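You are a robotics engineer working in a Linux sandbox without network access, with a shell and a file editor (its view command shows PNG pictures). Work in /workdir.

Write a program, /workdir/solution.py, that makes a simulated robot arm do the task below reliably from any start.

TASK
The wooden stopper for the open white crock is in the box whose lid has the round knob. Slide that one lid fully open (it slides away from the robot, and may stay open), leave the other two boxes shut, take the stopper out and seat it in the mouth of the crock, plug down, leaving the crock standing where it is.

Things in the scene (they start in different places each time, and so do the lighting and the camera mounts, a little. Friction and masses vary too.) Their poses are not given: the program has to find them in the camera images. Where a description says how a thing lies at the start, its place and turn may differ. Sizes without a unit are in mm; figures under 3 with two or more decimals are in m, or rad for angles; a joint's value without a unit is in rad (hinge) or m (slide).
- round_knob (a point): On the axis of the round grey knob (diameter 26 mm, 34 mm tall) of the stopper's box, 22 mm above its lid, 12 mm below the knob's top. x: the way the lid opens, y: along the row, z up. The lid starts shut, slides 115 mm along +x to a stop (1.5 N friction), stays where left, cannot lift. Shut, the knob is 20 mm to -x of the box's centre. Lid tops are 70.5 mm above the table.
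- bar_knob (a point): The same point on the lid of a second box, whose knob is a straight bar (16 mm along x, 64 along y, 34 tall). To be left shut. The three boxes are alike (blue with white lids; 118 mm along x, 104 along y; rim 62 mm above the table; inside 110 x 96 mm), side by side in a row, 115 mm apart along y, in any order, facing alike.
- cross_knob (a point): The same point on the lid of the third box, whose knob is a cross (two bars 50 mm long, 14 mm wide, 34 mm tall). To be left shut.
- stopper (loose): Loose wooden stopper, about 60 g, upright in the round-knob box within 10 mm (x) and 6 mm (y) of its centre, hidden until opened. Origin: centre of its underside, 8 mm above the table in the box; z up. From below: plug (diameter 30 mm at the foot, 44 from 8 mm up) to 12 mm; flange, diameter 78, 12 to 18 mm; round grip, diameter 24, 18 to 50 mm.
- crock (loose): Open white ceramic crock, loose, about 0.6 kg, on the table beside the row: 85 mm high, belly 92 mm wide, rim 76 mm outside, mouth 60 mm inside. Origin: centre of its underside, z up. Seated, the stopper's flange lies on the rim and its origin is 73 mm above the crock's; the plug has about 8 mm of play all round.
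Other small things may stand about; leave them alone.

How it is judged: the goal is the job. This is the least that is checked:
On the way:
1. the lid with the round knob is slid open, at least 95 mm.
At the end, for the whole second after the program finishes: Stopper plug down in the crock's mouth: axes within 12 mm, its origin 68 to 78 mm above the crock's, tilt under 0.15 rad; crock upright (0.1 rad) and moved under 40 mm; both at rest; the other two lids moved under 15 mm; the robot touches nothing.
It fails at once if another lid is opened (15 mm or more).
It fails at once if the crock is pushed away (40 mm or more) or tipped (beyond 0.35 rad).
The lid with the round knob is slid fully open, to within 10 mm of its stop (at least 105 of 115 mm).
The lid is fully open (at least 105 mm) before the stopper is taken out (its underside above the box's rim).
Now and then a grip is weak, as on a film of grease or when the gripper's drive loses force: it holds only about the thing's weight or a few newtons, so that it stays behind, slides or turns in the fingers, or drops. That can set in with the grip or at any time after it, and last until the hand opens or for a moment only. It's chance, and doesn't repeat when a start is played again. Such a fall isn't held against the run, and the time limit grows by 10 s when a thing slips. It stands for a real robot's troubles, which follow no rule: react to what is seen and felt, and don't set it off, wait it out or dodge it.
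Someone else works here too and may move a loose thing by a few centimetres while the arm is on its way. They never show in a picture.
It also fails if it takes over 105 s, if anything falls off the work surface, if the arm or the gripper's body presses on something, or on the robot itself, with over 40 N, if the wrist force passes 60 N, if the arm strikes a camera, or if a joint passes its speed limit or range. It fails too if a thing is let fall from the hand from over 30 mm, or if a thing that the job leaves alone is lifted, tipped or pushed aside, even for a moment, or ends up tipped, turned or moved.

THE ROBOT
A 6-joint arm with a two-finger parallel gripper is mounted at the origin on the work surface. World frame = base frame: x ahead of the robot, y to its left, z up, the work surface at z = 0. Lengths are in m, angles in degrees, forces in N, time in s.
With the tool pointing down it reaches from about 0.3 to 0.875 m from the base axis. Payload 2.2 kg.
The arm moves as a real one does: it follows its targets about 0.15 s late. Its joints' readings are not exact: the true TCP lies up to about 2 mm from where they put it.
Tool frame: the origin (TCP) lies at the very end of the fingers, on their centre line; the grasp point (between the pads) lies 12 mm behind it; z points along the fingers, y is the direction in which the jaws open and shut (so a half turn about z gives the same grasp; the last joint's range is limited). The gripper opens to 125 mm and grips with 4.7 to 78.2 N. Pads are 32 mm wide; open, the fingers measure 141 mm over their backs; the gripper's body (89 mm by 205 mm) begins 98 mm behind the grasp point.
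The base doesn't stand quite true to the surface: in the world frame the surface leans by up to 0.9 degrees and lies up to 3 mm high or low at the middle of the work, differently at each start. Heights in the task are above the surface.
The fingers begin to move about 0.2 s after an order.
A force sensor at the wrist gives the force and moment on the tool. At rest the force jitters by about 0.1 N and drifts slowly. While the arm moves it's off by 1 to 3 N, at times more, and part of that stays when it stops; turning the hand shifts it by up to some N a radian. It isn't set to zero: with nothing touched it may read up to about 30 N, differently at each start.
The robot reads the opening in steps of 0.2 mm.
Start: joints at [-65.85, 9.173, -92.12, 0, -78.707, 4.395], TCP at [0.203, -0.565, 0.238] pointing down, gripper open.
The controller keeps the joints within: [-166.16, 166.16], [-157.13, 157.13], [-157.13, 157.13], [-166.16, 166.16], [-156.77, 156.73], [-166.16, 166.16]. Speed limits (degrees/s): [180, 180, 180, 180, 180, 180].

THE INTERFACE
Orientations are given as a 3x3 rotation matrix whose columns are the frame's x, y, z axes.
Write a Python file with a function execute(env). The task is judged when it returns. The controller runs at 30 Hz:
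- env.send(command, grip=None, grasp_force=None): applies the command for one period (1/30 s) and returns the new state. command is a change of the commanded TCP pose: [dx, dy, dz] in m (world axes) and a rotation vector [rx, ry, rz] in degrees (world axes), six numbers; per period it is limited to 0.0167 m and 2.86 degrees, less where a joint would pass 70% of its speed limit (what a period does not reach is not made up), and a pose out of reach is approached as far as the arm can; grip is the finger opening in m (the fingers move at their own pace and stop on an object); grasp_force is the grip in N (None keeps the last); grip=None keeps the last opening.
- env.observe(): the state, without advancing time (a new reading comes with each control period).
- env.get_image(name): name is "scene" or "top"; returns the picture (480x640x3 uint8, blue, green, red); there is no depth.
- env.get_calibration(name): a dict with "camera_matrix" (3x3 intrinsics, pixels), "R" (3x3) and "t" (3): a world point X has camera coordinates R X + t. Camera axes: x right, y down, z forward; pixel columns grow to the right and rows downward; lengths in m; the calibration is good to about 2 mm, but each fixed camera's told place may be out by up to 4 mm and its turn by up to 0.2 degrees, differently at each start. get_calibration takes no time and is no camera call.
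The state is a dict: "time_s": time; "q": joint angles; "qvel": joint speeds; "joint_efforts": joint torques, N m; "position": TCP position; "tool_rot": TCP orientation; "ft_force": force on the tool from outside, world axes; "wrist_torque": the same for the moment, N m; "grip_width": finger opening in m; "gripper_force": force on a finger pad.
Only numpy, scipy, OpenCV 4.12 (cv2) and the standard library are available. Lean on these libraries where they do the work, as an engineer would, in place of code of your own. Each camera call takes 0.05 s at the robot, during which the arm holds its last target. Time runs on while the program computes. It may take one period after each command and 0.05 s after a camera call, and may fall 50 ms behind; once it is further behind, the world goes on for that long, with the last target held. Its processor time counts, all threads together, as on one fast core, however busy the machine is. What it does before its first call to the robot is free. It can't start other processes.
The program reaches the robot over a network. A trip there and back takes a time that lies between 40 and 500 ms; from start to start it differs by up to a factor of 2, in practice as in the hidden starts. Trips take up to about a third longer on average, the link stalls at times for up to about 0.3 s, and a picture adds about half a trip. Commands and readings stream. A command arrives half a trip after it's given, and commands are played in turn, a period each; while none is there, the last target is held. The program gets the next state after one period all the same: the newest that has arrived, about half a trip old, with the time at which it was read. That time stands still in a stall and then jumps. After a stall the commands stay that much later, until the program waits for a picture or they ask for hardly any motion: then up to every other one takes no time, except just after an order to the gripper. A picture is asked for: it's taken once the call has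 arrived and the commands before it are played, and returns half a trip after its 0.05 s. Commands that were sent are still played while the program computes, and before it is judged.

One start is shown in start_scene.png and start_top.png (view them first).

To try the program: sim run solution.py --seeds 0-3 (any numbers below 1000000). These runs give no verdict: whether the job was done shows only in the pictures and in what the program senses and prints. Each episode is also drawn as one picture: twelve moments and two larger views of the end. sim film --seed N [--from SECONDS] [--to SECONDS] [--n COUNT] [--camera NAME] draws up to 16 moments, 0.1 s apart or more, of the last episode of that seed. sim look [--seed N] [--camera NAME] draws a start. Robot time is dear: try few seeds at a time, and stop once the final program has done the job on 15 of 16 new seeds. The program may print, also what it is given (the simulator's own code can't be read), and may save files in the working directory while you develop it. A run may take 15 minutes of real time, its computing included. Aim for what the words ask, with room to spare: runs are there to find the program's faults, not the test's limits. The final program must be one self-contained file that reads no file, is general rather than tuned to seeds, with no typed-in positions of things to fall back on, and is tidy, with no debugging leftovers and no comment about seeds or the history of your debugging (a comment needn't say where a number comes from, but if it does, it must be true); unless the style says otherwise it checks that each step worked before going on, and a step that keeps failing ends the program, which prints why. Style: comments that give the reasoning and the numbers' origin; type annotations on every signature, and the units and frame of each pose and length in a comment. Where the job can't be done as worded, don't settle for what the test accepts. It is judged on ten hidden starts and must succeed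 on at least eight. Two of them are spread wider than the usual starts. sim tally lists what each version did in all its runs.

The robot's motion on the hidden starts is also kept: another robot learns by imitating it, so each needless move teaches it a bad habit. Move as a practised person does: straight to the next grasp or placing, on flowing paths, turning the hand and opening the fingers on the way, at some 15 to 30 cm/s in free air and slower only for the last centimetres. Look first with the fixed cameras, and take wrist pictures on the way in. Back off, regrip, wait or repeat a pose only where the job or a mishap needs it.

View /workdir/start_scene.png

View /workdir/start_top.png

```bash
cd /workdir; ls -la; sim --help; sim run --help; sim look --help; sim film --help; nproc; python3 -V
```

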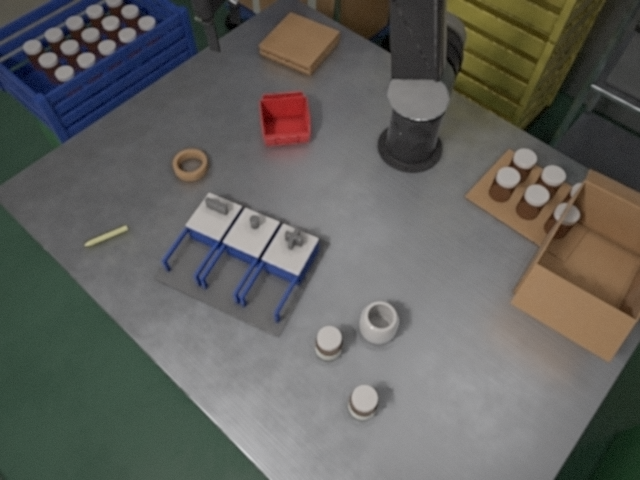

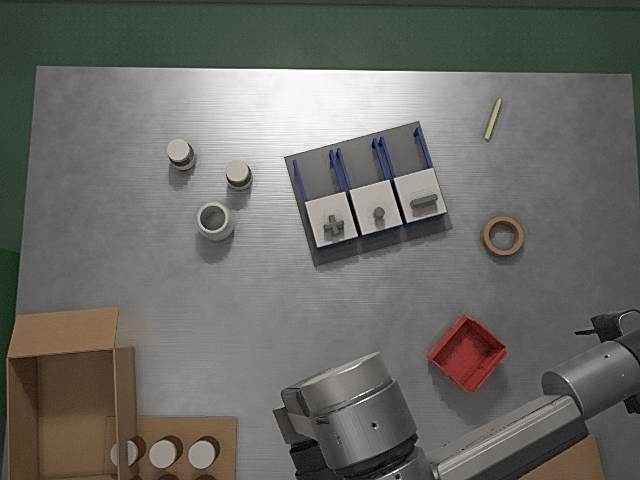

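```text
total 804
drwxr-xr-x  3 agent agent   4096 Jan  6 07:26 .
drwxr-xr-x 23 root  root    4096 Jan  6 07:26 ..
drwxr-xr-x  2 agent agent   4096 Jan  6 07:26 pics
-rw-r--r--  1 agent agent 392522 Jan  1  1970 start_scene.png
-rw-r--r--  1 agent agent 413841 Jan  1  1970 start_top.png
usage: sim [-h] {run,look,film,tally} ...

positional arguments:
  {run,look,film,tally}

options:
  -h, --help            show this help message and exit
usage: sim run [-h] [--seeds SEEDS] [--film] program

positional arguments:
  program

options:
  -h, --help     show this help message and exit
  --seeds SEEDS
  --film
usage: sim look [-h] [--seed SEED] [--camera CAMERA]

options:
  -h, --help       show this help message and exit
  --seed SEED
  --camera CAMERA
usage: sim film [-h] [--seed SEED] [--from START] [--to STOP] [--n N]
                [--camera CAMERA]

options:
  -h, --help       show this help message and exit
  --seed SEED
  --from START
  --to STOP
  --n N
  --camera CAMERA
4
Python 3.13.15
```

```bash
cd /workdir; mkdir -p data; cat > collect.py <<'E'
import numpy as np, cv2, pickle, time, os
def execute(env):
    d={}
    d['s']=env.observe()
    for n in ('top','scene'):
        d[n]=env.get_image(n); d[n+'_cal']=env.get_calibration(n)
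    d['top2']=env.get_image('top')
    d['s2']=env.observe()
    k=len(os.listdir('/workdir/data'))
    print(k, d['s'], d['top_cal'], d['scene_cal'], d['s2']['time_s'])
    pickle.dump(d,open(f'/workdir/data/d{k}.pkl','wb'))
E
time sim run collect.py --seeds 0; ls data pics; sim look --seed 1; ls pics; sim tally
```

```text
seed 0: ran (2.71 s)
  peaks (forces smoothed over 0.04 s; joint_speed as a share of its limit): {'wrist_N': 0.13, 'joint_speed': 0.0}
  printed:
    0 {'time_s': 0.0, 'q': array([-65.84559472,   9.17419621, -92.71019553,   0.14067883,
           -78.71453708,   4.39197359]), 'qvel': array([ 0.07601332, -0.01801166, -0.18050882, -0.05487624, -0.12574106,
           -0.00268301]), 'joint_efforts': array([-1.77970854e-01, -4.37041227e+01,  3.02596013e+01, -1.84739389e+00,
           -1.05307842e-01,  7.55750305e-03]), 'position': array([ 0.20158784, -0.55948721,  0.2328583 ]), 'tool_rot': array([[ 0.33764581, -0.94127094, -0.00208011],
           [-0.94121347, -0.33764845,  0.0105226 ],
           [-0.01060696, -0.00159509, -0.99994247]]), 'ft_force': array([  3.7797292 ,   7.31012802, -12.24736577]), 'wrist_torque': array([ 0.23588168, -0.01202381,  0.06657878]), 'gripper_force': 0.0, 'grip_width': 0.12509499999999998} {'camera_matrix': array([[649.21468395,   0.        , 316.31512651],
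           [  0.        , 649.21468395, 239.37203763],
           [  0.        ,   0.        ,   1.        ]]), 'R': array([[-0.00589542, -0.99995536, -0.00738369],
           [-0.98791753,  0.00696767, -0.15482378],
           [ 0.15486832,  0.00638172, -0.98791451]]), 't': array([0.01580841, 0.48594515, 1.58346947])} {'camera_matrix': array([[526.43156113,   0.        , 315.25953472],
           [  0.        , 526.43156113, 242.73999047],
           [  0.        ,   0.        ,   1.        ]]), 'R': array([[-0.69098259,  0.72276646,  0.01231705],
           [ 0.61903677,  0.60044129, -0.50622498],
           [-0.3732781 , -0.34216794, -0.86231349]]), 't': array([ 0.29899091, -0.26621366,  1.62814673])} 1.25
1 run
data:
d0.pkl

pics:
picture: /workdir/pics/look_1.png
look_1.png
version 1, collect.py: 1 runs, on seeds 0; peak wrist force 0 N, highest fall 0 mm, largest shift of a thing to be left alone 0 mm
The program as it stands hasn't run.

real	0m11.285s
user	0m0.061s
sys	0m0.019s
```

```bash
cd /workdir; time sim run collect.py --seeds 1-15 | grep -v -E '^\s+(\[|-|[0-9])' | head -40; ls data pics
cat > mont.py <<'E'
import pickle,cv2,numpy as np,glob
n=len(glob.glob('data/d*.pkl'))
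D=[pickle.load(open(f'data/d{i}.pkl','rb')) for i in range(n)]
for c in('top','scene'):
  for k in range(0,n-8,8):
    ims=[d[c] for d in D[k:k+9]]
    cv2.imwrite(f'm_{c}{k}.png',np.vstack([np.hstack(ims[i:i+3]) for i in(0,3,6)]))
for d in D:
  print([ (np.round(-d[c+'_cal']['R'].T@d[c+'_cal']['t'],3), round(d[c+'_cal']['camera_matrix'][0,0])) for c in('top','scene')])
E
python3 mont.py
```

```text
seed 1: ran (3.48 s)
  peaks (forces smoothed over 0.04 s; joint_speed as a share of its limit): {'wrist_N': 0.11, 'joint_speed': 0.0}
  printed:
seed 2: ran (2.96 s)
  peaks (forces smoothed over 0.04 s; joint_speed as a share of its limit): {'wrist_N': 0.15, 'joint_speed': 0.0}
  printed:
seed 3: ran (3.15 s)
  peaks (forces smoothed over 0.04 s; joint_speed as a share of its limit): {'wrist_N': 0.13, 'joint_speed': 0.0}
  printed:
seed 4: ran (3.34 s)
  peaks (forces smoothed over 0.04 s; joint_speed as a share of its limit): {'wrist_N': 0.82, 'joint_speed': 0.0}
  printed:
seed 5: ran (3.25 s)
  peaks (forces smoothed over 0.04 s; joint_speed as a share of its limit): {'wrist_N': 0.12, 'joint_speed': 0.0}
  printed:
seed 6: ran (3.64 s)
  peaks (forces smoothed over 0.04 s; joint_speed as a share of its limit): {'wrist_N': 0.83, 'joint_speed': 0.0}
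  printed:
seed 7: ran (2.84 s)
  peaks (forces smoothed over 0.04 s; joint_speed as a share of its limit): {'wrist_N': 0.13, 'joint_speed': 0.0}
  printed:
seed 8: ran (3.04 s)
  peaks (forces smoothed over 0.04 s; joint_speed as a share of its limit): {'wrist_N': 0.79, 'joint_speed': 0.0}
  printed:
seed 9: ran (3.32 s)
  peaks (forces smoothed over 0.04 s; joint_speed as a share of its limit): {'wrist_N': 0.79, 'joint_speed': 0.0}
  printed:
seed 10: ran (2.8 s)
  peaks (forces smoothed over 0.04 s; joint_speed as a share of its limit): {'wrist_N': 0.11, 'joint_speed': 0.0}
  printed:
seed 11: ran (3.13 s)
  peaks (forces smoothed over 0.04 s; joint_speed as a share of its limit): {'wrist_N': 0.83, 'joint_speed': 0.0}
  printed:
seed 12: ran (2.93 s)
  peaks (forces smoothed over 0.04 s; joint_speed as a share of its limit): {'wrist_N': 0.12, 'joint_speed': 0.0}
  printed:
seed 13: ran (2.98 s)
  peaks (forces smoothed over 0.04 s; joint_speed as a share of its limit): {'wrist_N': 0.11, 'joint_speed': 0.0}
  printed:
seed 14: ran (2.62 s)
data:
d0.pkl
d1.pkl
d10.pkl
d11.pkl
d12.pkl
d13.pkl
d14.pkl
d15.pkl
d2.pkl
d3.pkl
d4.pkl
d5.pkl
d6.pkl
d7.pkl
d8.pkl
d9.pkl

pics:
look_1.png
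[(array([0.235, 0.002, 1.64 ]), 649), (array([0.979, 0.501, 1.266]), 526)]
[(array([0.24 , 0.027, 1.663]), 649), (array([0.996, 0.49 , 1.216]), 526)]
[(array([0.218, 0.02 , 1.658]), 649), (array([0.979, 0.495, 1.255]), 526)]
[(array([0.225, 0.026, 1.662]), 649), (array([0.995, 0.503, 1.253]), 526)]
[(array([0.235, 0.017, 1.669]), 649), (array([1.006, 0.529, 1.243]), 526)]
[(array([0.259, 0.038, 1.655]), 649), (array([1.017, 0.511, 1.217]), 526)]
[(array([0.229, 0.017, 1.65 ]), 649), (array([0.985, 0.482, 1.251]), 526)]
[(array([ 0.205, -0.003,  1.643]), 649), (array([0.965, 0.478, 1.232]), 526)]
[(array([0.274, 0.008, 1.657]), 649), (array([0.993, 0.501, 1.25 ]), 526)]
[(array([0.272, 0.008, 1.673]), 649), (array([0.995, 0.507, 1.243]), 526)]
[(array([0.244, 0.034, 1.665]), 649), (array([1.   , 0.524, 1.224]), 526)]
[(array([0.223, 0.045, 1.652]), 649), (array([0.973, 0.525, 1.259]), 526)]
[(array([0.217, 0.027, 1.665]), 649), (array([0.967, 0.533, 1.243]), 526)]
[(array([0.267, 0.016, 1.667]), 649), (array([1.015, 0.506, 1.247]), 526)]
[(array([0.238, 0.034, 1.655]), 649), (array([0.99 , 0.506, 1.24 ]), 526)]
[(array([0.22 , 0.012, 1.66 ]), 649), (array([0.978, 0.472, 1.237]), 526)]

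real	0m55.721s
user	0m0.054s
sys	0m0.024s
```

View /workdir/m_top0.png

View /workdir/m_scene0.png

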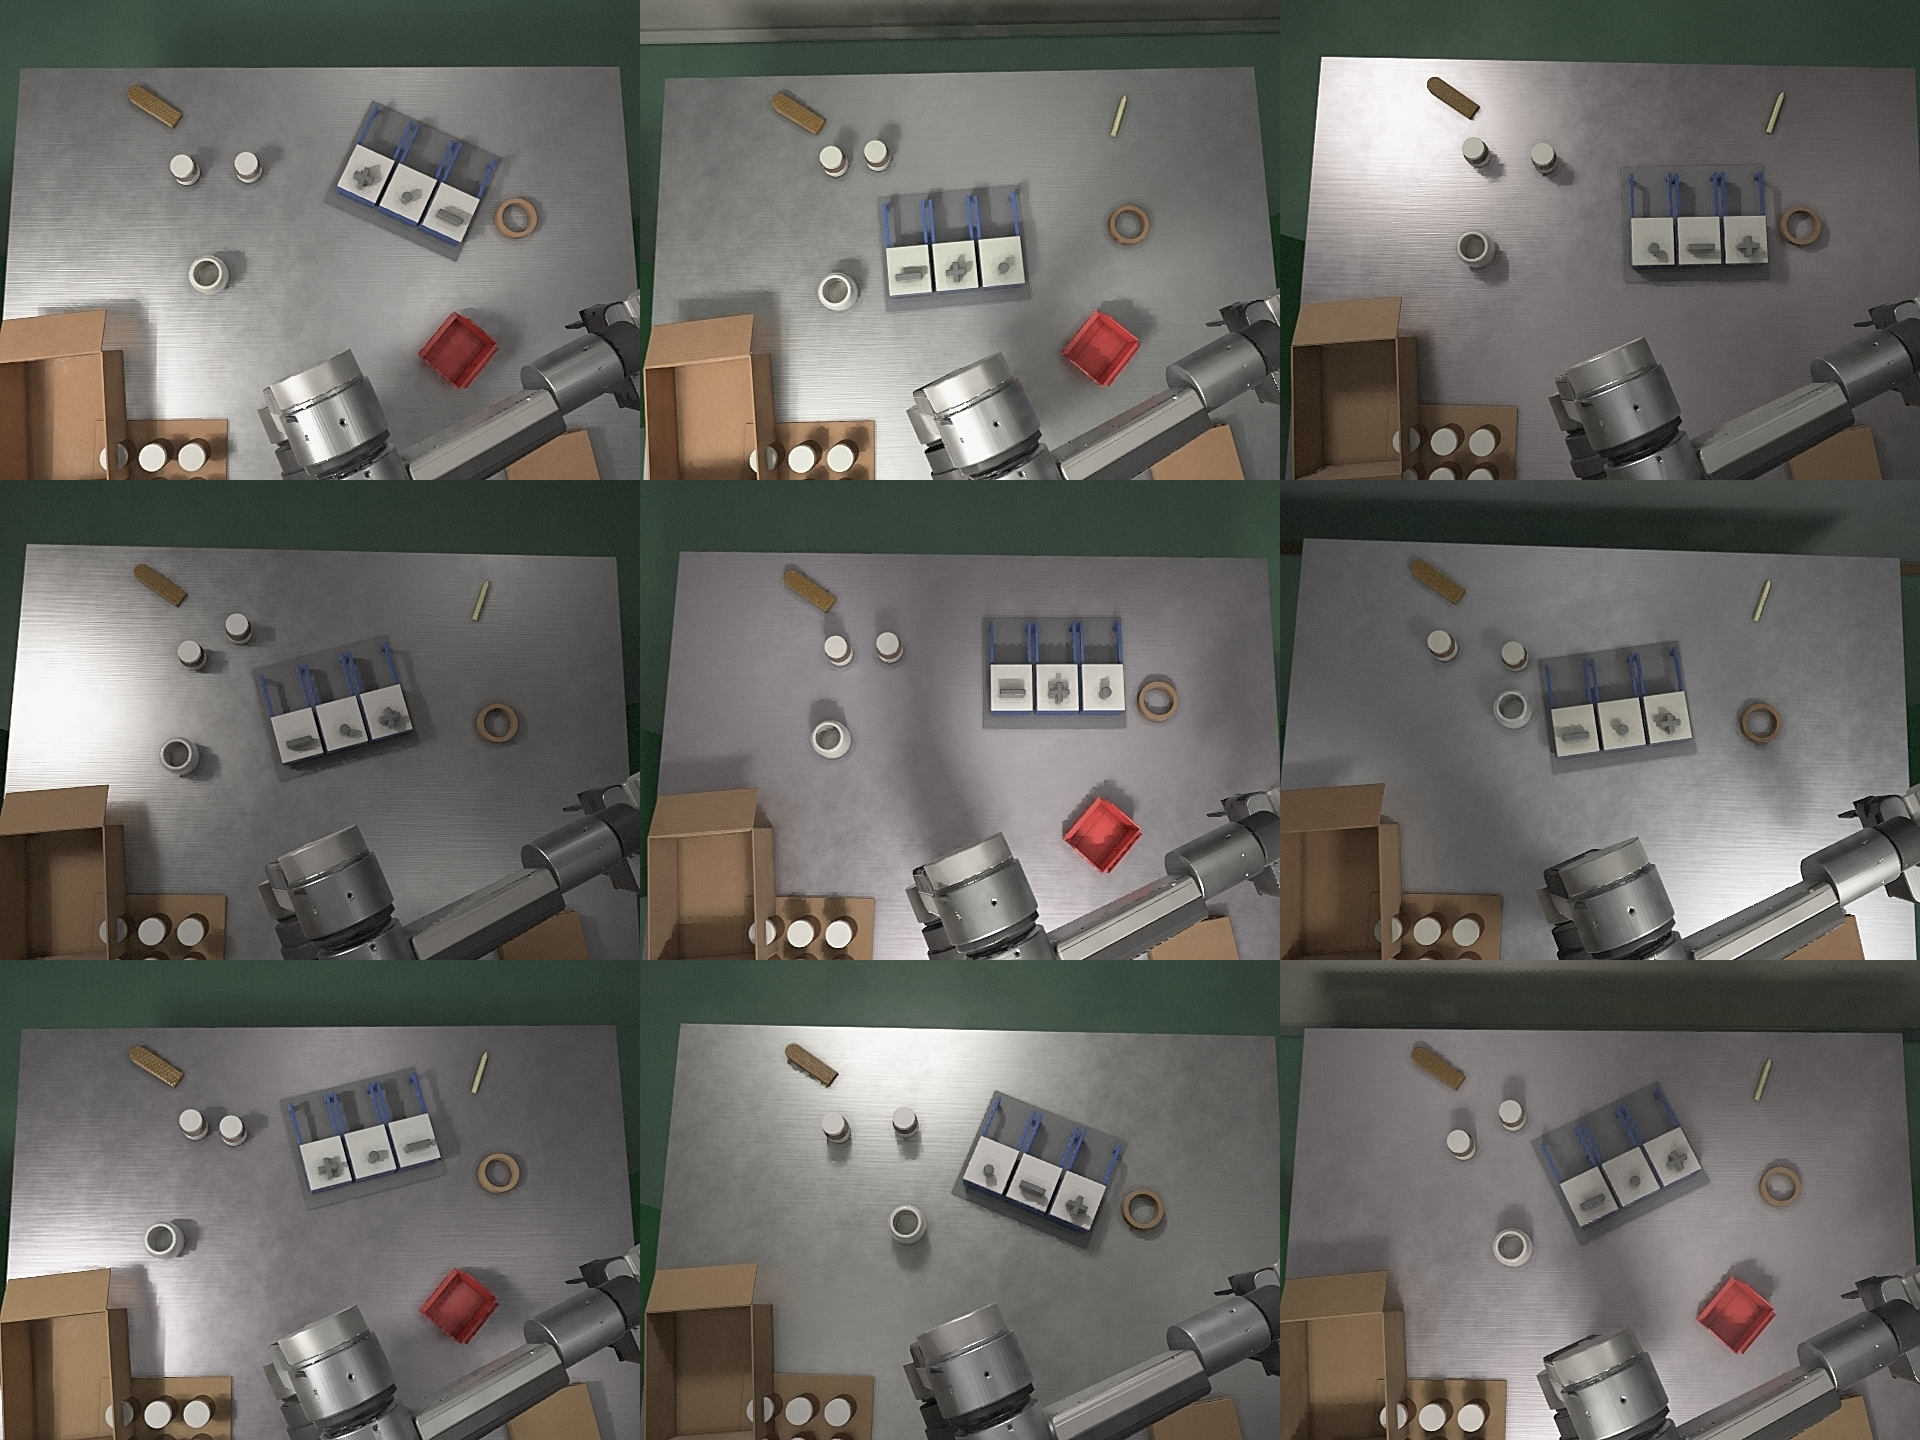

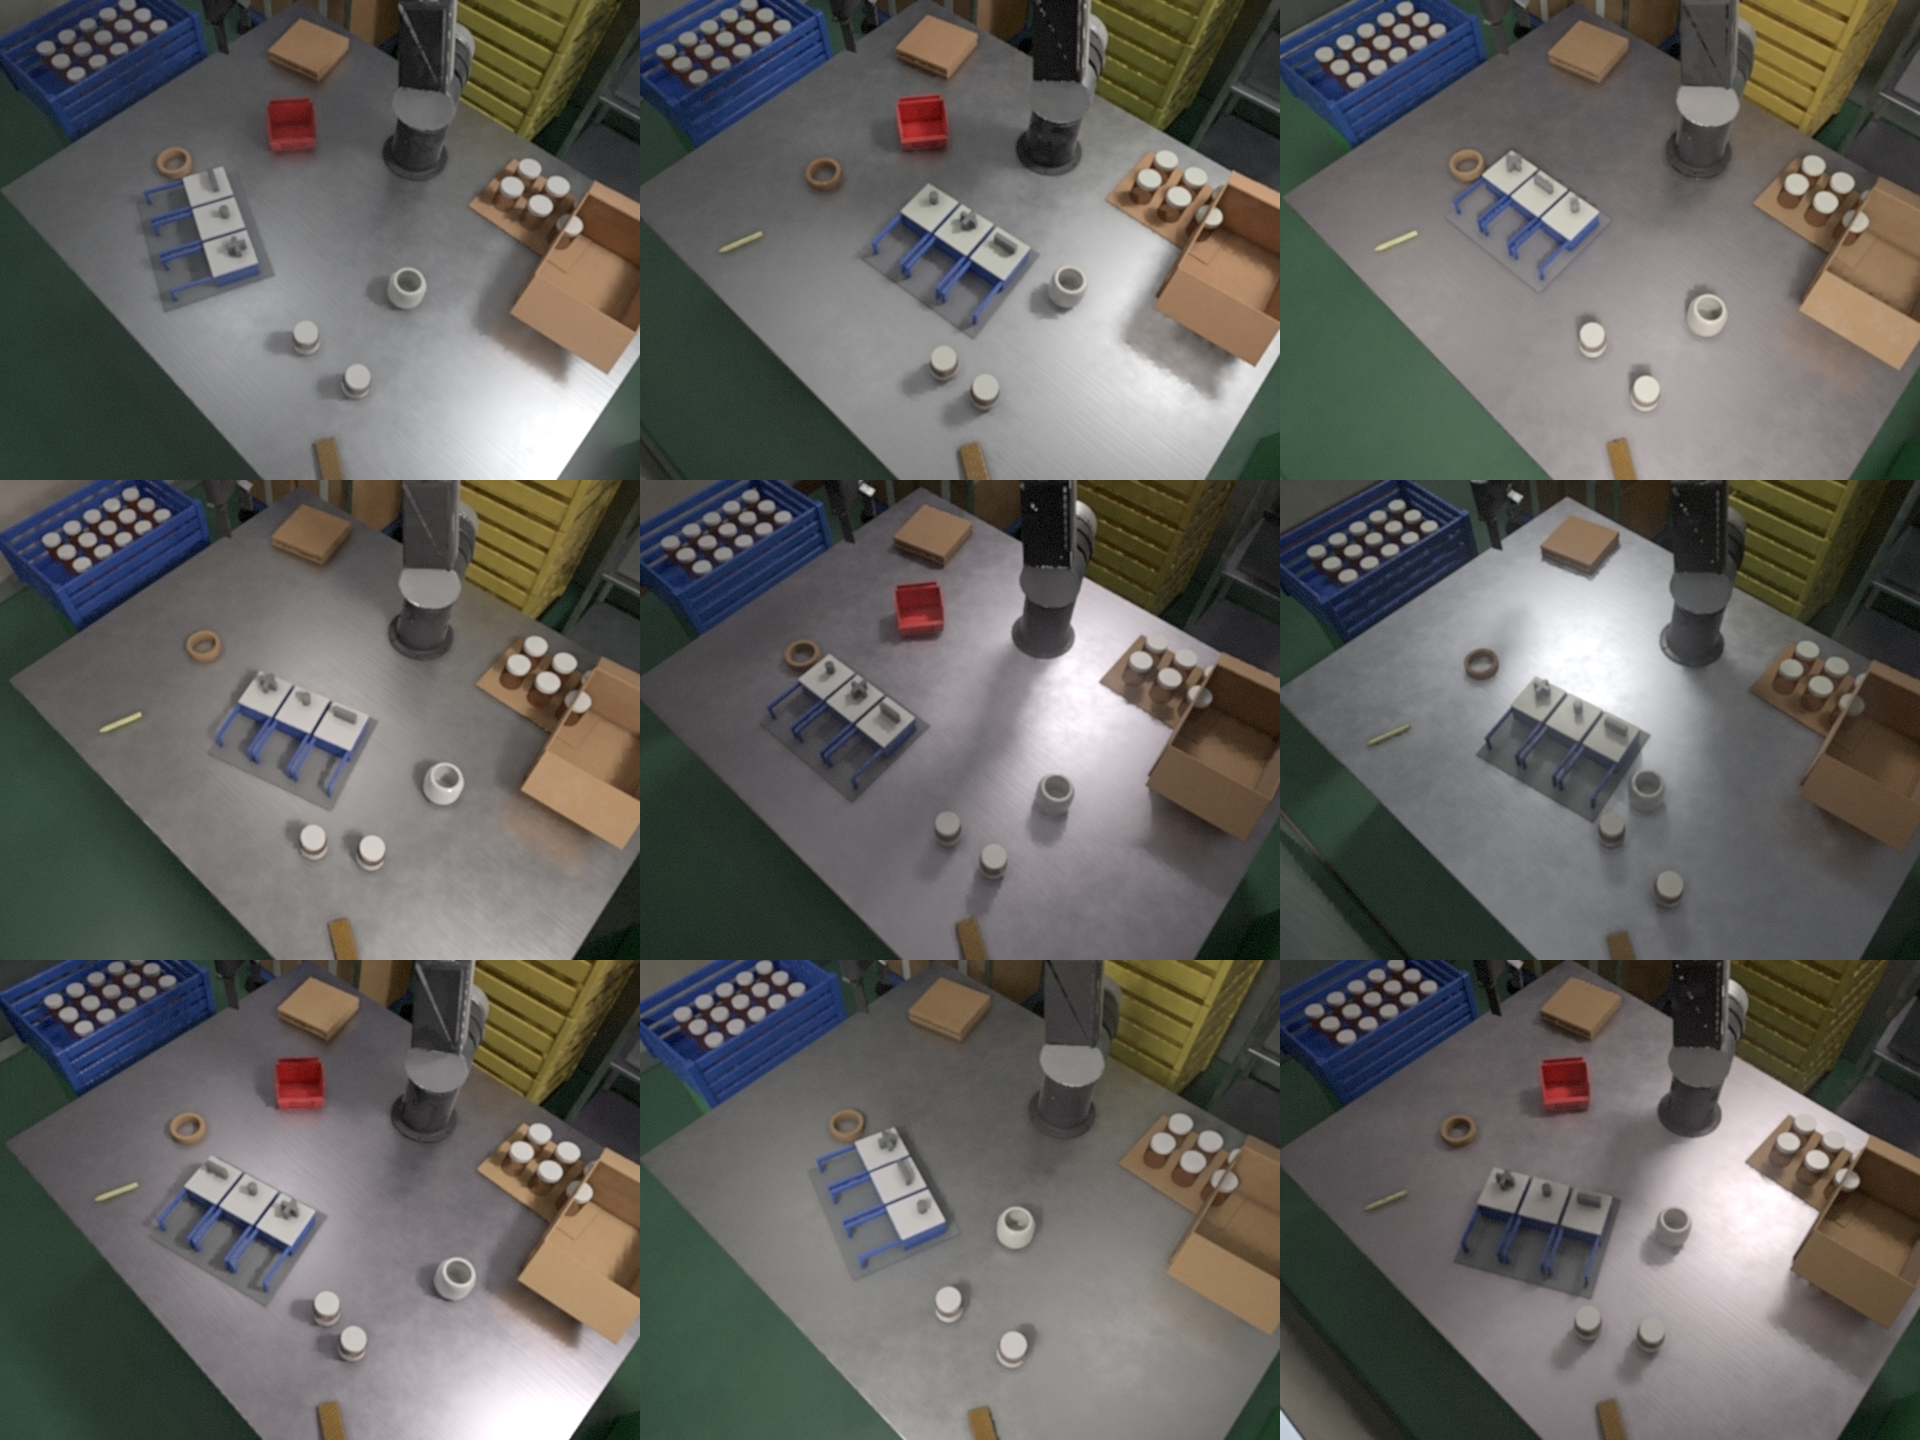

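```bash
cd /workdir; cat > util.py <<'E'
import pickle,cv2,numpy as np,glob
def load():
    n=len(glob.glob('data/d*.pkl'))
    return [pickle.load(open(f'data/d{i}.pkl','rb')) for i in range(n)]
def rect(im,cal,z,x0,x1,y0,y1,res):
    K,R,t=cal['camera_matrix'],cal['R'],cal['t']
    # row = -x, col = -y
    A=np.array([[0,-res,x1],[-res,0,y1],[0,0,z],[0,0,1.]])
    H=K@np.c_[R,t]@A
    return cv2.warpPerspective(im,H,(int((y1-y0)/res),int((x1-x0)/res)),flags=cv2.INTER_CUBIC|cv2.WARP_INVERSE_MAP)
E
python3 -c "
from util import *
D=load()
rows=[]
for i in (0,3,5):
  d=D[i]; rows.append(np.hstack([rect(d[c],d[c+'_cal'],.0705,.3,.85,-.45,.45,.001) for c in('top','scene')]))
cv2.imwrite('r.png',np.vstack(rows))
"
```

View /workdir/r.png

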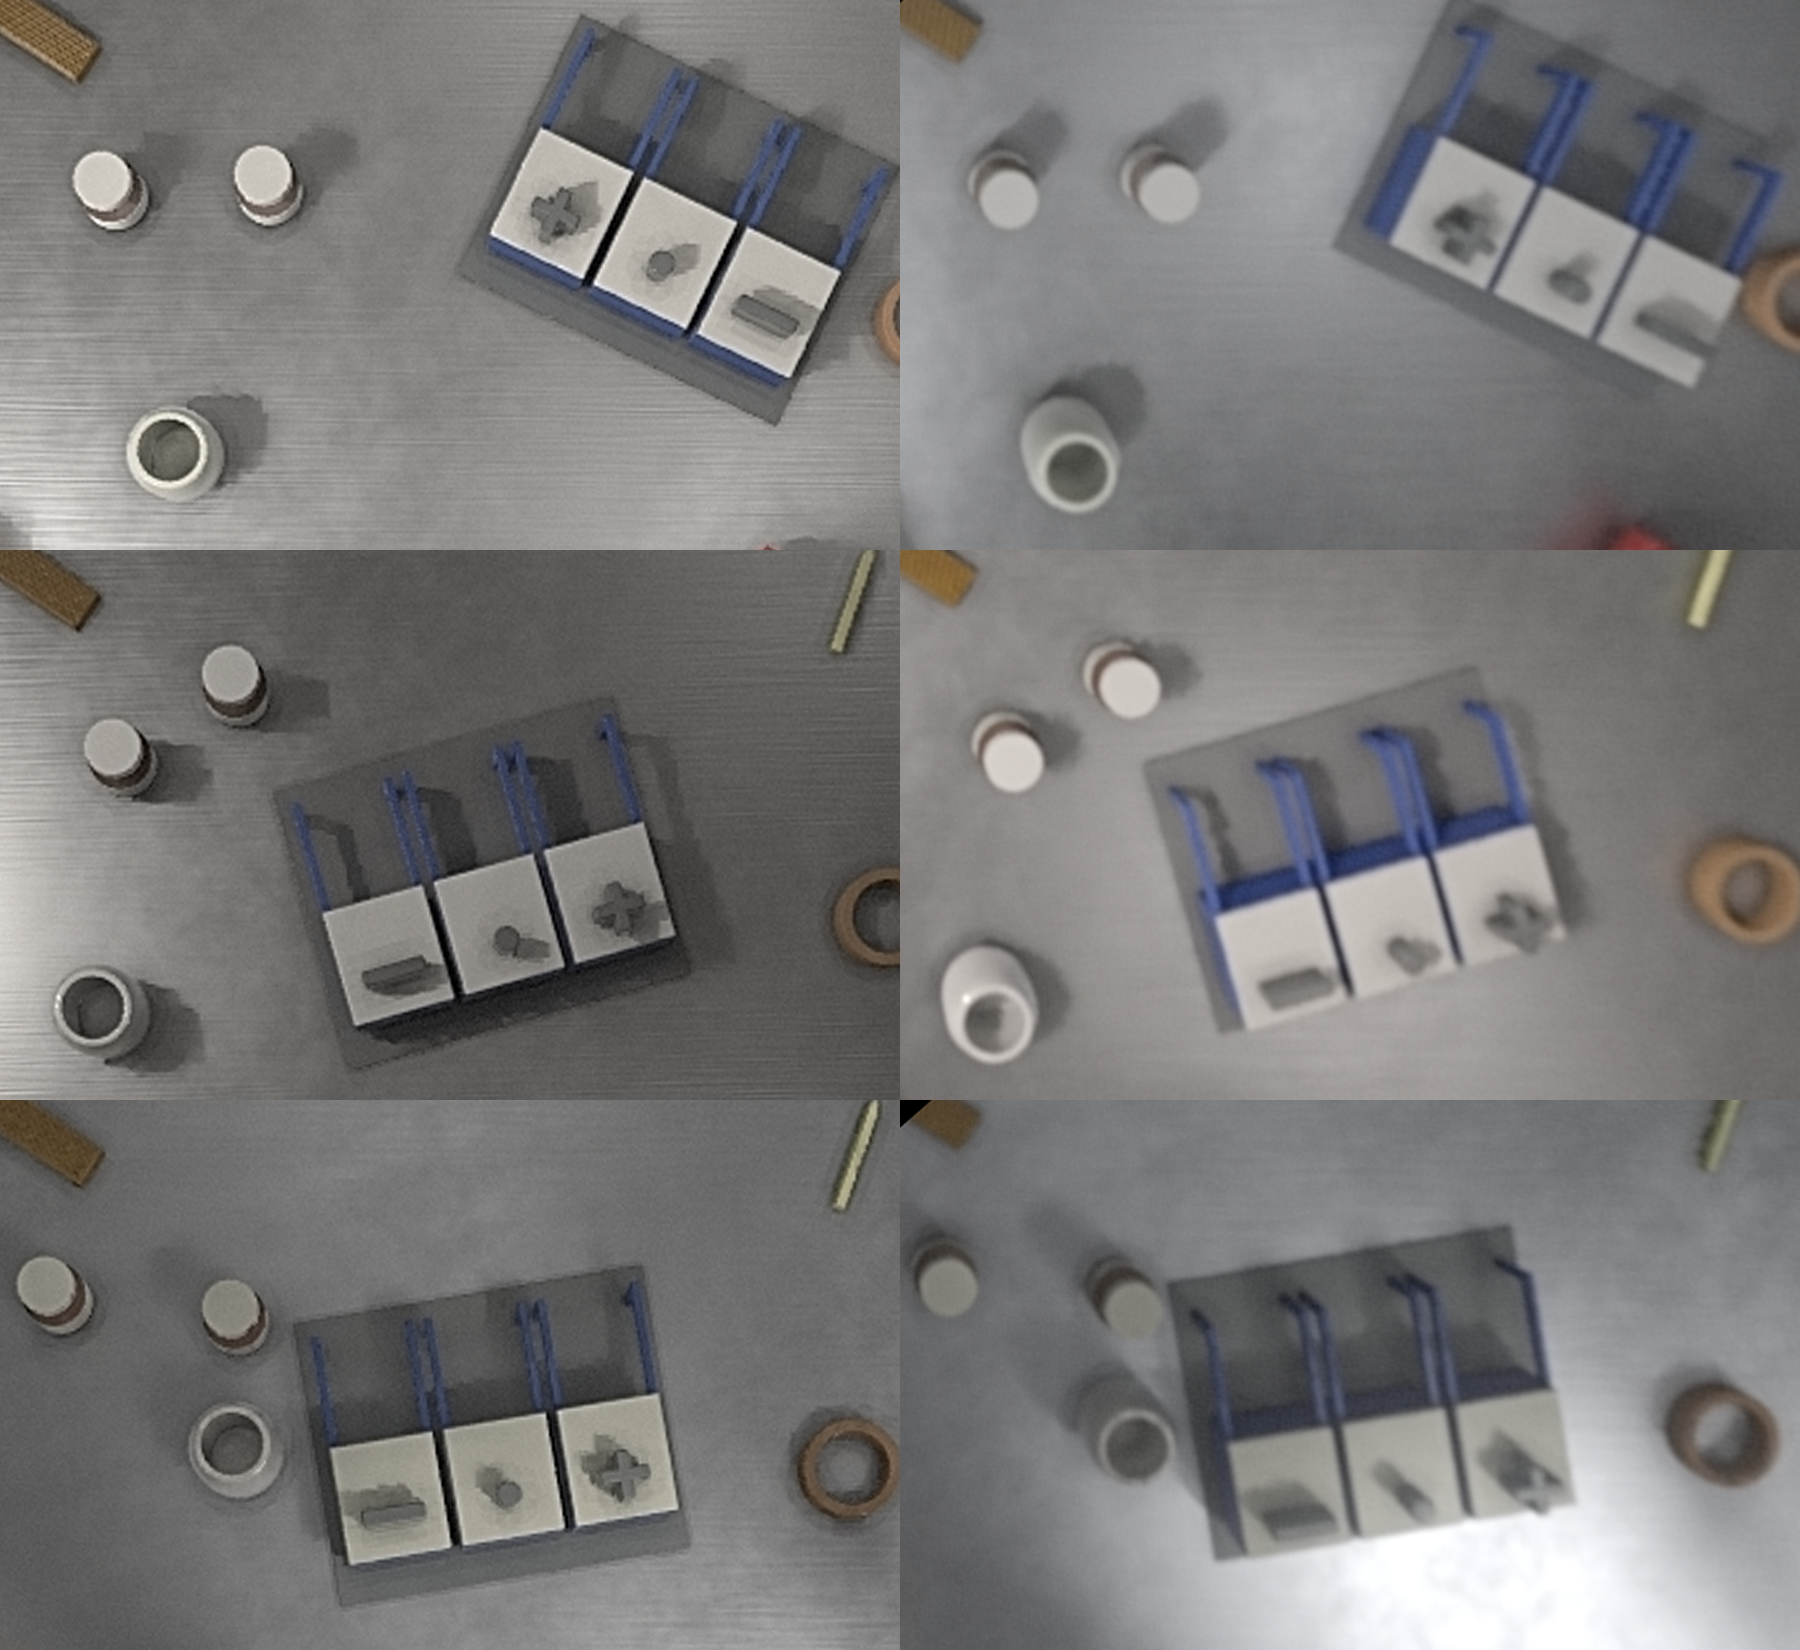

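```bash
cd /workdir; cat > vis.py <<'E'
from __future__ import annotations

import itertools
from dataclasses import dataclass
from typing import Any, Callable, Sequence

import cv2
import numpy as np
from scipy.optimize import least_squares
from scipy.spatial.transform import Rotation, Slerp

Array = np.ndarray

# Sizes from the task description, in m; heights are above the table.
LID_Z = 0.0705
LID_HALF = np.array([0.059, 0.052])
LID_TRAVEL = 0.115
BOX_PITCH = 0.115
KNOB_X = -0.020
KNOB_HEIGHT = 0.034
KNOB_DIAMETER = 0.026
CROCK_Z = 0.085
MOUTH_RADIUS = 0.030
RIM_RADIUS = 0.038
UP = np.array([0.0, 0.0, 1.0])


class Failure(Exception):
    """A step that cannot be completed; the message says why."""


def turn_z(yaw: float) -> Array:
    """Rotation matrix for `yaw` (rad) about the world's z."""
    return Rotation.from_rotvec(yaw * UP).as_matrix()


def ring(count: int) -> Array:
    """`count` unit vectors spread round the xy plane, shape (count, 3)."""
    angle = np.linspace(0, 2 * np.pi, count, endpoint=False)
    return np.stack([np.cos(angle), np.sin(angle), 0 * angle], axis=1)


class View:
    """One picture with its calibration. All points are in the world frame, m."""

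    def __init__(self, image: Array, calibration: dict[str, Any]) -> None:
        rot, shift = np.asarray(calibration["R"]), np.asarray(calibration["t"])
        self.matrix = np.asarray(calibration["camera_matrix"]) @ np.c_[rot, shift]
        self.eye = -rot.T @ shift
        self.image = image.astype(np.float32)
        blue, green, red = cv2.split(self.image)
        self.light = np.log(red + 10)
        blue, green, red = cv2.split(cv2.GaussianBlur(self.image, (0, 0), 0.7))
        self.blueness = (blue - red) / (blue + red + 20)

    def project(self, points: Array) -> Array:
        """Pixels (..., 2) of world points (..., 3)."""
        scaled = points @ self.matrix[:, :3].T + self.matrix[:, 3]
        return scaled[..., :2] / scaled[..., 2:]

    def sample(self, channel: Array, points: Array) -> Array:
        """Values of `channel` at an (n, m, 3) array of world points."""
        pixels = self.project(points).astype(np.float32)
        return cv2.remap(channel, pixels, None, cv2.INTER_LINEAR, borderMode=cv2.BORDER_REPLICATE)


def grid(centre: Array, half: Sequence[float], step: float) -> Array:
    nx, ny = (int(round(h / step)) for h in half)
    x, y = np.mgrid[-nx:nx + 1, -ny:ny + 1] * step
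    return np.stack([x, y, 0 * x], axis=-1) + centre


def edge_offsets(view: View, points: Array, normals: Array, reach: float) -> tuple[Array, Array]:
    step = 0.0005
    along = np.arange(-reach - 3 * step, reach + 3.5 * step, step)
    profile = np.exp(view.sample(view.light, points[:, None] + along[:, None] * normals[:, None]))
    profile = cv2.GaussianBlur(profile, (7, 1), 1.5)
    fall = (profile[:, :-6] - profile[:, 6:]) / profile.mean(axis=1, keepdims=True)
    return along[3:-3][fall.argmax(axis=1)], fall.max(axis=1)


def robust_solve(jacobian: Array, offsets: Array, weights: Array) -> tuple[Array, Array]:
    fit = least_squares(lambda p: weights * (jacobian @ p - offsets), np.zeros(jacobian.shape[1]),
                        jac=lambda p: weights[:, None] * jacobian, loss="cauchy", f_scale=0.001, max_nfev=15)
    return fit.x, np.abs(jacobian @ fit.x - offsets)


def triangulate(views: Sequence[View], points: Sequence[Array]) -> Array:
    lhs, rhs = np.outer(UP, UP) / 0.0025**2, UP * points[0][2] / 0.0025**2
    for view, point in zip(views, points):
        ray = (point - view.eye) / np.linalg.norm(point - view.eye)
        across = (np.eye(3) - np.outer(ray, ray)) / 0.003**2
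        lhs, rhs = lhs + across, rhs + across @ point
    return np.linalg.solve(lhs, rhs)

WORK_CENTRE = np.array([0.55, 0.0, 0.0])
WORK_HALF = (0.36, 0.60)

def search_row(top: View) -> tuple[Array, float]:
    step = 0.004
    area = grid(WORK_CENTRE + LID_Z * UP, WORK_HALF, step)
    blue = np.clip(top.sample(top.blueness, area) - 0.1, 0, 0.15)
    density = cv2.GaussianBlur(blue, (0, 0), 0.1 / step)
    area = grid(area.reshape(-1, 3)[density.argmax()], (0.38, 0.38), step)
    blue = np.clip(top.sample(top.blueness, area) - 0.1, 0, 0.15) / 0.15
    light = top.sample(top.light, area)
    light = np.tanh(3 * (light - cv2.GaussianBlur(light, (0, 0), 3)))
    patch = grid(np.zeros(3), (0.24, 0.24), step)
    best = (-np.inf, np.zeros(3), 0.0)
    for yaw in np.radians(np.arange(-60, 61, 3)):
        local = patch @ turn_z(yaw)
        x = local[..., 0]
        y = np.abs(local[..., 1] - BOX_PITCH * np.clip(np.round(local[..., 1] / BOX_PITCH), -1, 1))
        outside = np.maximum(np.abs(x) - LID_HALF[0], y - LID_HALF[1])
        lids = -np.sign(outside) * (np.abs(outside) < 0.008)
        rails = (x > LID_HALF[0]) & (x < LID_HALF[0] + LID_TRAVEL) & (np.abs(y - 0.049) < 0.005)
        score = (cv2.matchTemplate(light, lids.astype(np.float32), cv2.TM_CCORR)
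                 + cv2.matchTemplate(blue, (rails - 1.0 * (outside < 0)).astype(np.float32), cv2.TM_CCORR))
        i, j = np.unravel_index(score.argmax(), score.shape)
        if score[i, j] > best[0]:
            best = (score[i, j], area[i + len(patch) // 2, j + len(patch) // 2], yaw)
    return best[1], best[2]


def lid_outline() -> tuple[Array, Array]:
    points, normals = [], []
    for axis, sign in itertools.product((0, 1), (-1, 1)):
        for share in np.linspace(-0.85, 0.85, 12):
            point, normal = np.zeros(3), np.zeros(3)
            point[axis], point[1 - axis], normal[axis] = sign * LID_HALF[axis], share * LID_HALF[1 - axis], sign
            points.append(point)
            normals.append(normal)
    return np.array(points), np.array(normals)


def fit_row(view: View, centre: Array, yaw: float) -> tuple[Array, float, float]:
    outline, outward = lid_outline()
    outline = np.vstack([outline + [0, slot * BOX_PITCH, 0] for slot in (-1, 0, 1)])
    outward = np.tile(outward, (3, 1))
    for reach in (0.014, 0.007, 0.004):
        arms, normals = outline @ turn_z(yaw).T, outward @ turn_z(yaw).T
        offsets, contrast = edge_offsets(view, centre + arms, normals, reach)
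        jacobian = np.c_[normals[:, :2], np.cross(arms, normals)[:, 2], np.ones(len(arms))]
        change, misfit = robust_solve(jacobian, offsets, np.clip(contrast / 0.1, 0.05, 1))
        centre, yaw = centre + [change[0], change[1], 0], yaw + change[2]
    view.dbg=change[3]
    return centre, yaw, float(np.mean(misfit < 0.002))


def knob_mask(view: View, kind: str, foot: Array, yaw: float, pixels: Array) -> Array:
    corners = np.array([[1, 1, 0], [1, -1, 0], [-1, -1, 0], [-1, 1, 0]])
    prisms = {"round": [ring(12) * KNOB_DIAMETER / 2], "bar": [corners * [0.008, 0.032, 0]],
              "cross": [corners * [0.007, 0.025, 0], corners * [0.025, 0.007, 0]]}[kind]
    mask = np.zeros(view.light.shape, np.uint8)
    for base in prisms:
        solid = foot + np.vstack([base, base + KNOB_HEIGHT * UP]) @ turn_z(yaw).T
        cv2.fillConvexPoly(mask, cv2.convexHull(np.round(view.project(solid) * 16).astype(np.int32)), 1, shift=4)
    return cv2.remap(mask, pixels, None, cv2.INTER_NEAREST)


def knob_scores(view: View, centre: Array, yaw: float) -> Array:
    scores = np.zeros((3, 3))
    for slot in range(3):
        lid = centre + turn_z(yaw) @ [0, (slot - 1) * BOX_PITCH, 0]
        points = lid + grid(np.zeros(3), LID_HALF - 0.006, 0.002) @ turn_z(yaw).T
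        light = view.sample(view.light, points)
        dark = np.clip(np.percentile(light, 75) - light, 0, 0.45)
        for k, kind in enumerate(("round", "bar", "cross")):
            mask = knob_mask(view, kind, lid + turn_z(yaw) @ [KNOB_X, 0, 0], yaw, view.project(points).astype(np.float32))
            scores[slot, k] = np.corrcoef(dark.ravel(), mask.ravel())[0, 1]
    return scores


def rim_evidence(view: View, centre: Array, half: Sequence[float], step: float) -> tuple[Array, Array]:
    """per-place score"""
    area = grid(centre, half, step)
    margin = int(0.044 / step) + 1
    wide = grid(centre, np.array(area.shape[:2]) // 2 * step + margin * step, step)
    light = view.sample(view.light, wide)
    grey = np.abs(view.sample(view.blueness, wide)) < 0.11
    def shifted(channel: Array, offset: Array) -> Array:
        i, j = margin + np.round(offset[:2] / step).astype(int)
        return channel[i:i + area.shape[0], j:j + area.shape[1]]
    score = np.zeros(area.shape[:2], np.float32)
    for way in ring(24):
        rim = shifted(light, 0.034 * way)
        score += shifted(grey, 0.034 * way) * (np.clip(rim - shifted(light, 0.025 * way), -0.2, 0.2)
                  + 0.5 * np.clip(rim - shifted(light, 0.043 * way), -0.1, 0.1))
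    return area, score / 24 / 0.25


def fit_rim(view: View, centre: Array) -> tuple[Array, float]:
    ways = ring(48)
    for reach in (0.007, 0.004):
        offsets, contrast = edge_offsets(view, centre + MOUTH_RADIUS * ways, -ways, reach)
        change, misfit = robust_solve(np.c_[-ways[:, :2], np.ones(48)], offsets, np.clip(contrast / 0.1, 0.05, 1))
        centre = centre + [change[0], change[1], 0]
    view.dbg=change[2]
    return centre, float(np.mean((misfit < 0.0015) & (contrast > 0.03)))
E
cat > t1.py <<'E'
from util import *
from vis import *
import time
np.set_printoptions(precision=1,suppress=True,linewidth=200)
cv2.setNumThreads(1)
for i,d in enumerate(load()):
    t=time.process_time()
    V=[View(d[c],d[c+'_cal']) for c in('top','scene')]
    c,y=search_row(V[0]); t1=time.process_time()
    F=[fit_row(v,c,y) for v in V]
    S=sum(knob_scores(v,f[0],f[1]) for v,f in zip(V,F))
    P=sorted([(sum(S[s,k] for s,k in enumerate(p)),p) for p in itertools.permutations(range(3))])[::-1]
    alt=[p for p in P if p[1].index(0)!=P[0][1].index(0)][0]
    print(i,F[0][0]*1e3,(F[1][0]-F[0][0])*1e3,np.degrees([y,F[0][1],F[1][1]]),'%.2f %.2f'%(F[0][2],F[1][2]),np.array([v.dbg for v in V])*1e3,P[0][1],'%.2f %.2f'%(P[0][0],P[0][0]-alt[0]), 'z',triangulate(V,[f[0] for f in F])[2:]*1e3)
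    t2=time.process_time()
    E=[rim_evidence(v,WORK_CENTRE+CROCK_Z*UP,WORK_HALF,0.003) for v in V]
    sc=sum(cv2.dilate(e[1],np.ones((5,5))) for e in E)
    k=sc.argmax(); p=E[0][0].reshape(-1,3)[k]
    far=np.linalg.norm(E[0][0]-p,axis=-1)>0.03
    R=[];sv=[]
    for v in V:
        a,s=rim_evidence(v,p,(0.016,0.016),0.002); R.append(fit_rim(v,a.reshape(-1,3)[s.argmax()])); sv.append(s.max())
    print('     crock %.2f next %.2f'%(sc.max(),sc[far].max()),np.array(sv)*100,R[0][0]*1e3,(R[1][0]-R[0][0])*1e3,'%.2f %.2f'%(R[0][1],R[1][1]),np.array([v.dbg for v in V])*1e3,'t %.2f %.2f %.2f'%(t1-t,t2-t1,time.process_time()-t2))
E
python3 t1.py
```

```text
0 [ 597.4 -214.5   70.5] [-9.1 -1.1  0. ] [-24.  -25.6 -25.5] 1.00 0.99 [-0.1  1.1] (1, 0, 2) 4.68 0.73 z [72.]
     crock 1.98 next 1.23 [100.   99.5] [398.8 279.   85. ] [-13.9  -2.9   0. ] 1.00 1.00 [-1.2  0.1] t 0.23 0.05 0.10
1 [415.4  32.   70.5] [ 7.2 -4.3  0. ] [3.  4.2 4.3] 1.00 0.99 [-0.3  1.1] (0, 2, 1) 4.27 0.56 z [69.8]
     crock 1.96 next 1.20 [100.   96.3] [359.  325.1  85. ] [ 5.5 -5.7  0. ] 1.00 1.00 [-1.1  0.2] t 0.24 0.04 0.12
2 [ 464.3 -214.4   70.5] [4.4 6.2 0. ] [3.  2.3 2.4] 1.00 1.00 [-0.3  1.4] (2, 1, 0) 4.75 0.65 z [69.2]
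     crock 1.93 next 1.08 [100.   93.5] [434.8 343.   85. ] [1.3 3.1 0. ] 1.00 1.00 [-1.1  0.2] t 0.22 0.06 0.11
3 [476.2 -48.5  70.5] [-2.7  8.2  0. ] [15.  15.8 16.2] 1.00 0.94 [-0.1  0.8] (2, 0, 1) 4.62 0.56 z [70.1]
     crock 1.90 next 1.32 [97.9 91.9] [391.5 354.7  85. ] [-6.9  3.1  0. ] 1.00 1.00 [-1.3  0.2] t 0.23 0.04 0.08
4 [ 569.2 -220.4   70.5] [2.3 1.2 0. ] [0. 1. 1.] 1.00 0.99 [-0.2  1.2] (0, 2, 1) 4.37 0.69 z [70.]
     crock 1.80 next 1.34 [99.9 79.3] [434.2 347.5  85. ] [-3.2  1.8  0. ] 1.00 1.00 [-1.1 -0.5] t 0.22 0.04 0.10
5 [471.3 -53.7  70.5] [4.5 1.  0. ] [9.  9.6 9.5] 1.00 0.64 [-0.3  0.6] (2, 0, 1) 3.96 0.80 z [69.7]
     crock 1.86 next 1.13 [99.1 86.8] [504.4 216.7  85. ] [3.7 0.5 0. ] 1.00 1.00 [-1.1 -0.2] t 0.24 0.04 0.09
6 [ 590.8 -118.9   70.5] [5.4 0.9 0. ] [15.  13.6 14.3] 1.00 0.94 [-0.3  0.6] (1, 0, 2) 4.85 0.56 z [69.6]
     crock 2.00 next 1.37 [100. 100.] [378.7 395.8  85. ] [-3.1 -3.   0. ] 1.00 1.00 [-1.2  0.2] t 0.25 0.06 0.12
7 [ 525.7 -154.2   70.5] [-2.2  3.8  0. ] [-21.  -21.3 -21.2] 1.00 0.99 [-0.3  1.2] (2, 1, 0) 4.57 0.75 z [70.4]
     crock 1.86 next 1.30 [100.   86.6] [416.3 158.1  85. ] [-4.   2.4  0. ] 1.00 1.00 [-1.1 -0. ] t 0.29 0.04 0.09
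8 [546.  -73.8  70.5] [5.2 3.1 0. ] [27.  26.6 26.9] 1.00 0.95 [-0.2  1. ] (2, 0, 1) 5.04 0.88 z [69.4]
     crock 1.80 next 1.19 [99.6 80. ] [368.  216.4  85. ] [2.  1.6 0. ] 1.00 1.00 [-1.2 -0.3] t 0.20 0.03 0.10
9 [635.2 -78.9  70.5] [4.8 5.3 0. ] [15.  15.6 16.1] 1.00 1.00 [-0.3  0.8] (2, 0, 1) 4.68 0.72 z [69.2]
     crock 1.99 next 1.23 [ 99.5 100. ] [491.  233.9  85. ] [1.2 3.1 0. ] 1.00 1.00 [-1.2 -0. ] t 0.22 0.04 0.09
10 [ 462.8 -201.3   70.5] [-4.4  5.2  0. ] [9.  9.2 9.3] 1.00 0.99 [-0.2  1.5] (0, 1, 2) 4.89 0.58 z [70.6]
     crock 1.99 next 1.38 [100.   99.5] [458.4 330.4  85. ] [-5.4  3.9  0. ] 1.00 1.00 [-1.   0.3] t 0.24 0.04 0.08
11 [ 426.7 -130.8   70.5] [ 2.7 -2.   0. ] [6.  4.7 4.5] 1.00 0.97 [-0.3  0.5] (0, 2, 1) 4.55 0.57 z [70.3]
     crock 1.98 next 1.38 [99.7 99. ] [533.5 296.1  85. ] [ 2.5 -2.3  0. ] 1.00 1.00 [-1.3 -0.1] t 0.23 0.04 0.11
12 [ 524.2 -180.9   70.5] [4.9 0.4 0. ] [-42.  -41.  -41.1] 1.00 0.95 [-0.1  0.9] (1, 2, 0) 4.61 0.77 z [69.7]
     crock 1.74 next 1.37 [90.9 82.7] [531.9 267.7  85. ] [4.9 0.4 0. ] 0.98 0.96 [-1.  -0.2] t 0.21 0.04 0.08
13 [ 485.9 -114.8   70.5] [-2.9  0.9  0. ] [ -9.  -10.3 -10.3] 1.00 1.00 [-0.2  1.1] (0, 1, 2) 5.02 0.64 z [70.8]
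     crock 1.96 next 1.40 [99.9 95.4] [467.9 194.7  85. ] [-4.1 -1.3  0. ] 1.00 1.00 [-1.2 -0. ] t 0.25 0.03 0.10
14 [ 492.9 -197.5   70.5] [3.5 2.7 0. ] [-15.  -14.8 -14.9] 0.99 1.00 [-0.3  1.2] (2, 0, 1) 4.50 0.62 z [69.7]
     crock 1.94 next 1.38 [100.  93.] [405.4 366.4  85. ] [5.1 1.4 0. ] 1.00 1.00 [-1.2  0.1] t 0.24 0.04 0.12
15 [ 515.5 -116.6   70.5] [5.1 2.6 0. ] [3.  2.2 2.4] 1.00 0.90 [-0.7  0.6] (1, 0, 2) 4.71 0.69 z [69.5]
     crock 1.97 next 1.19 [100.  98.] [408.5 378.3  85. ] [ 1.7 -1.1  0. ] 1.00 1.00 [-1.4  0. ] t 0.30 0.06 0.12
```

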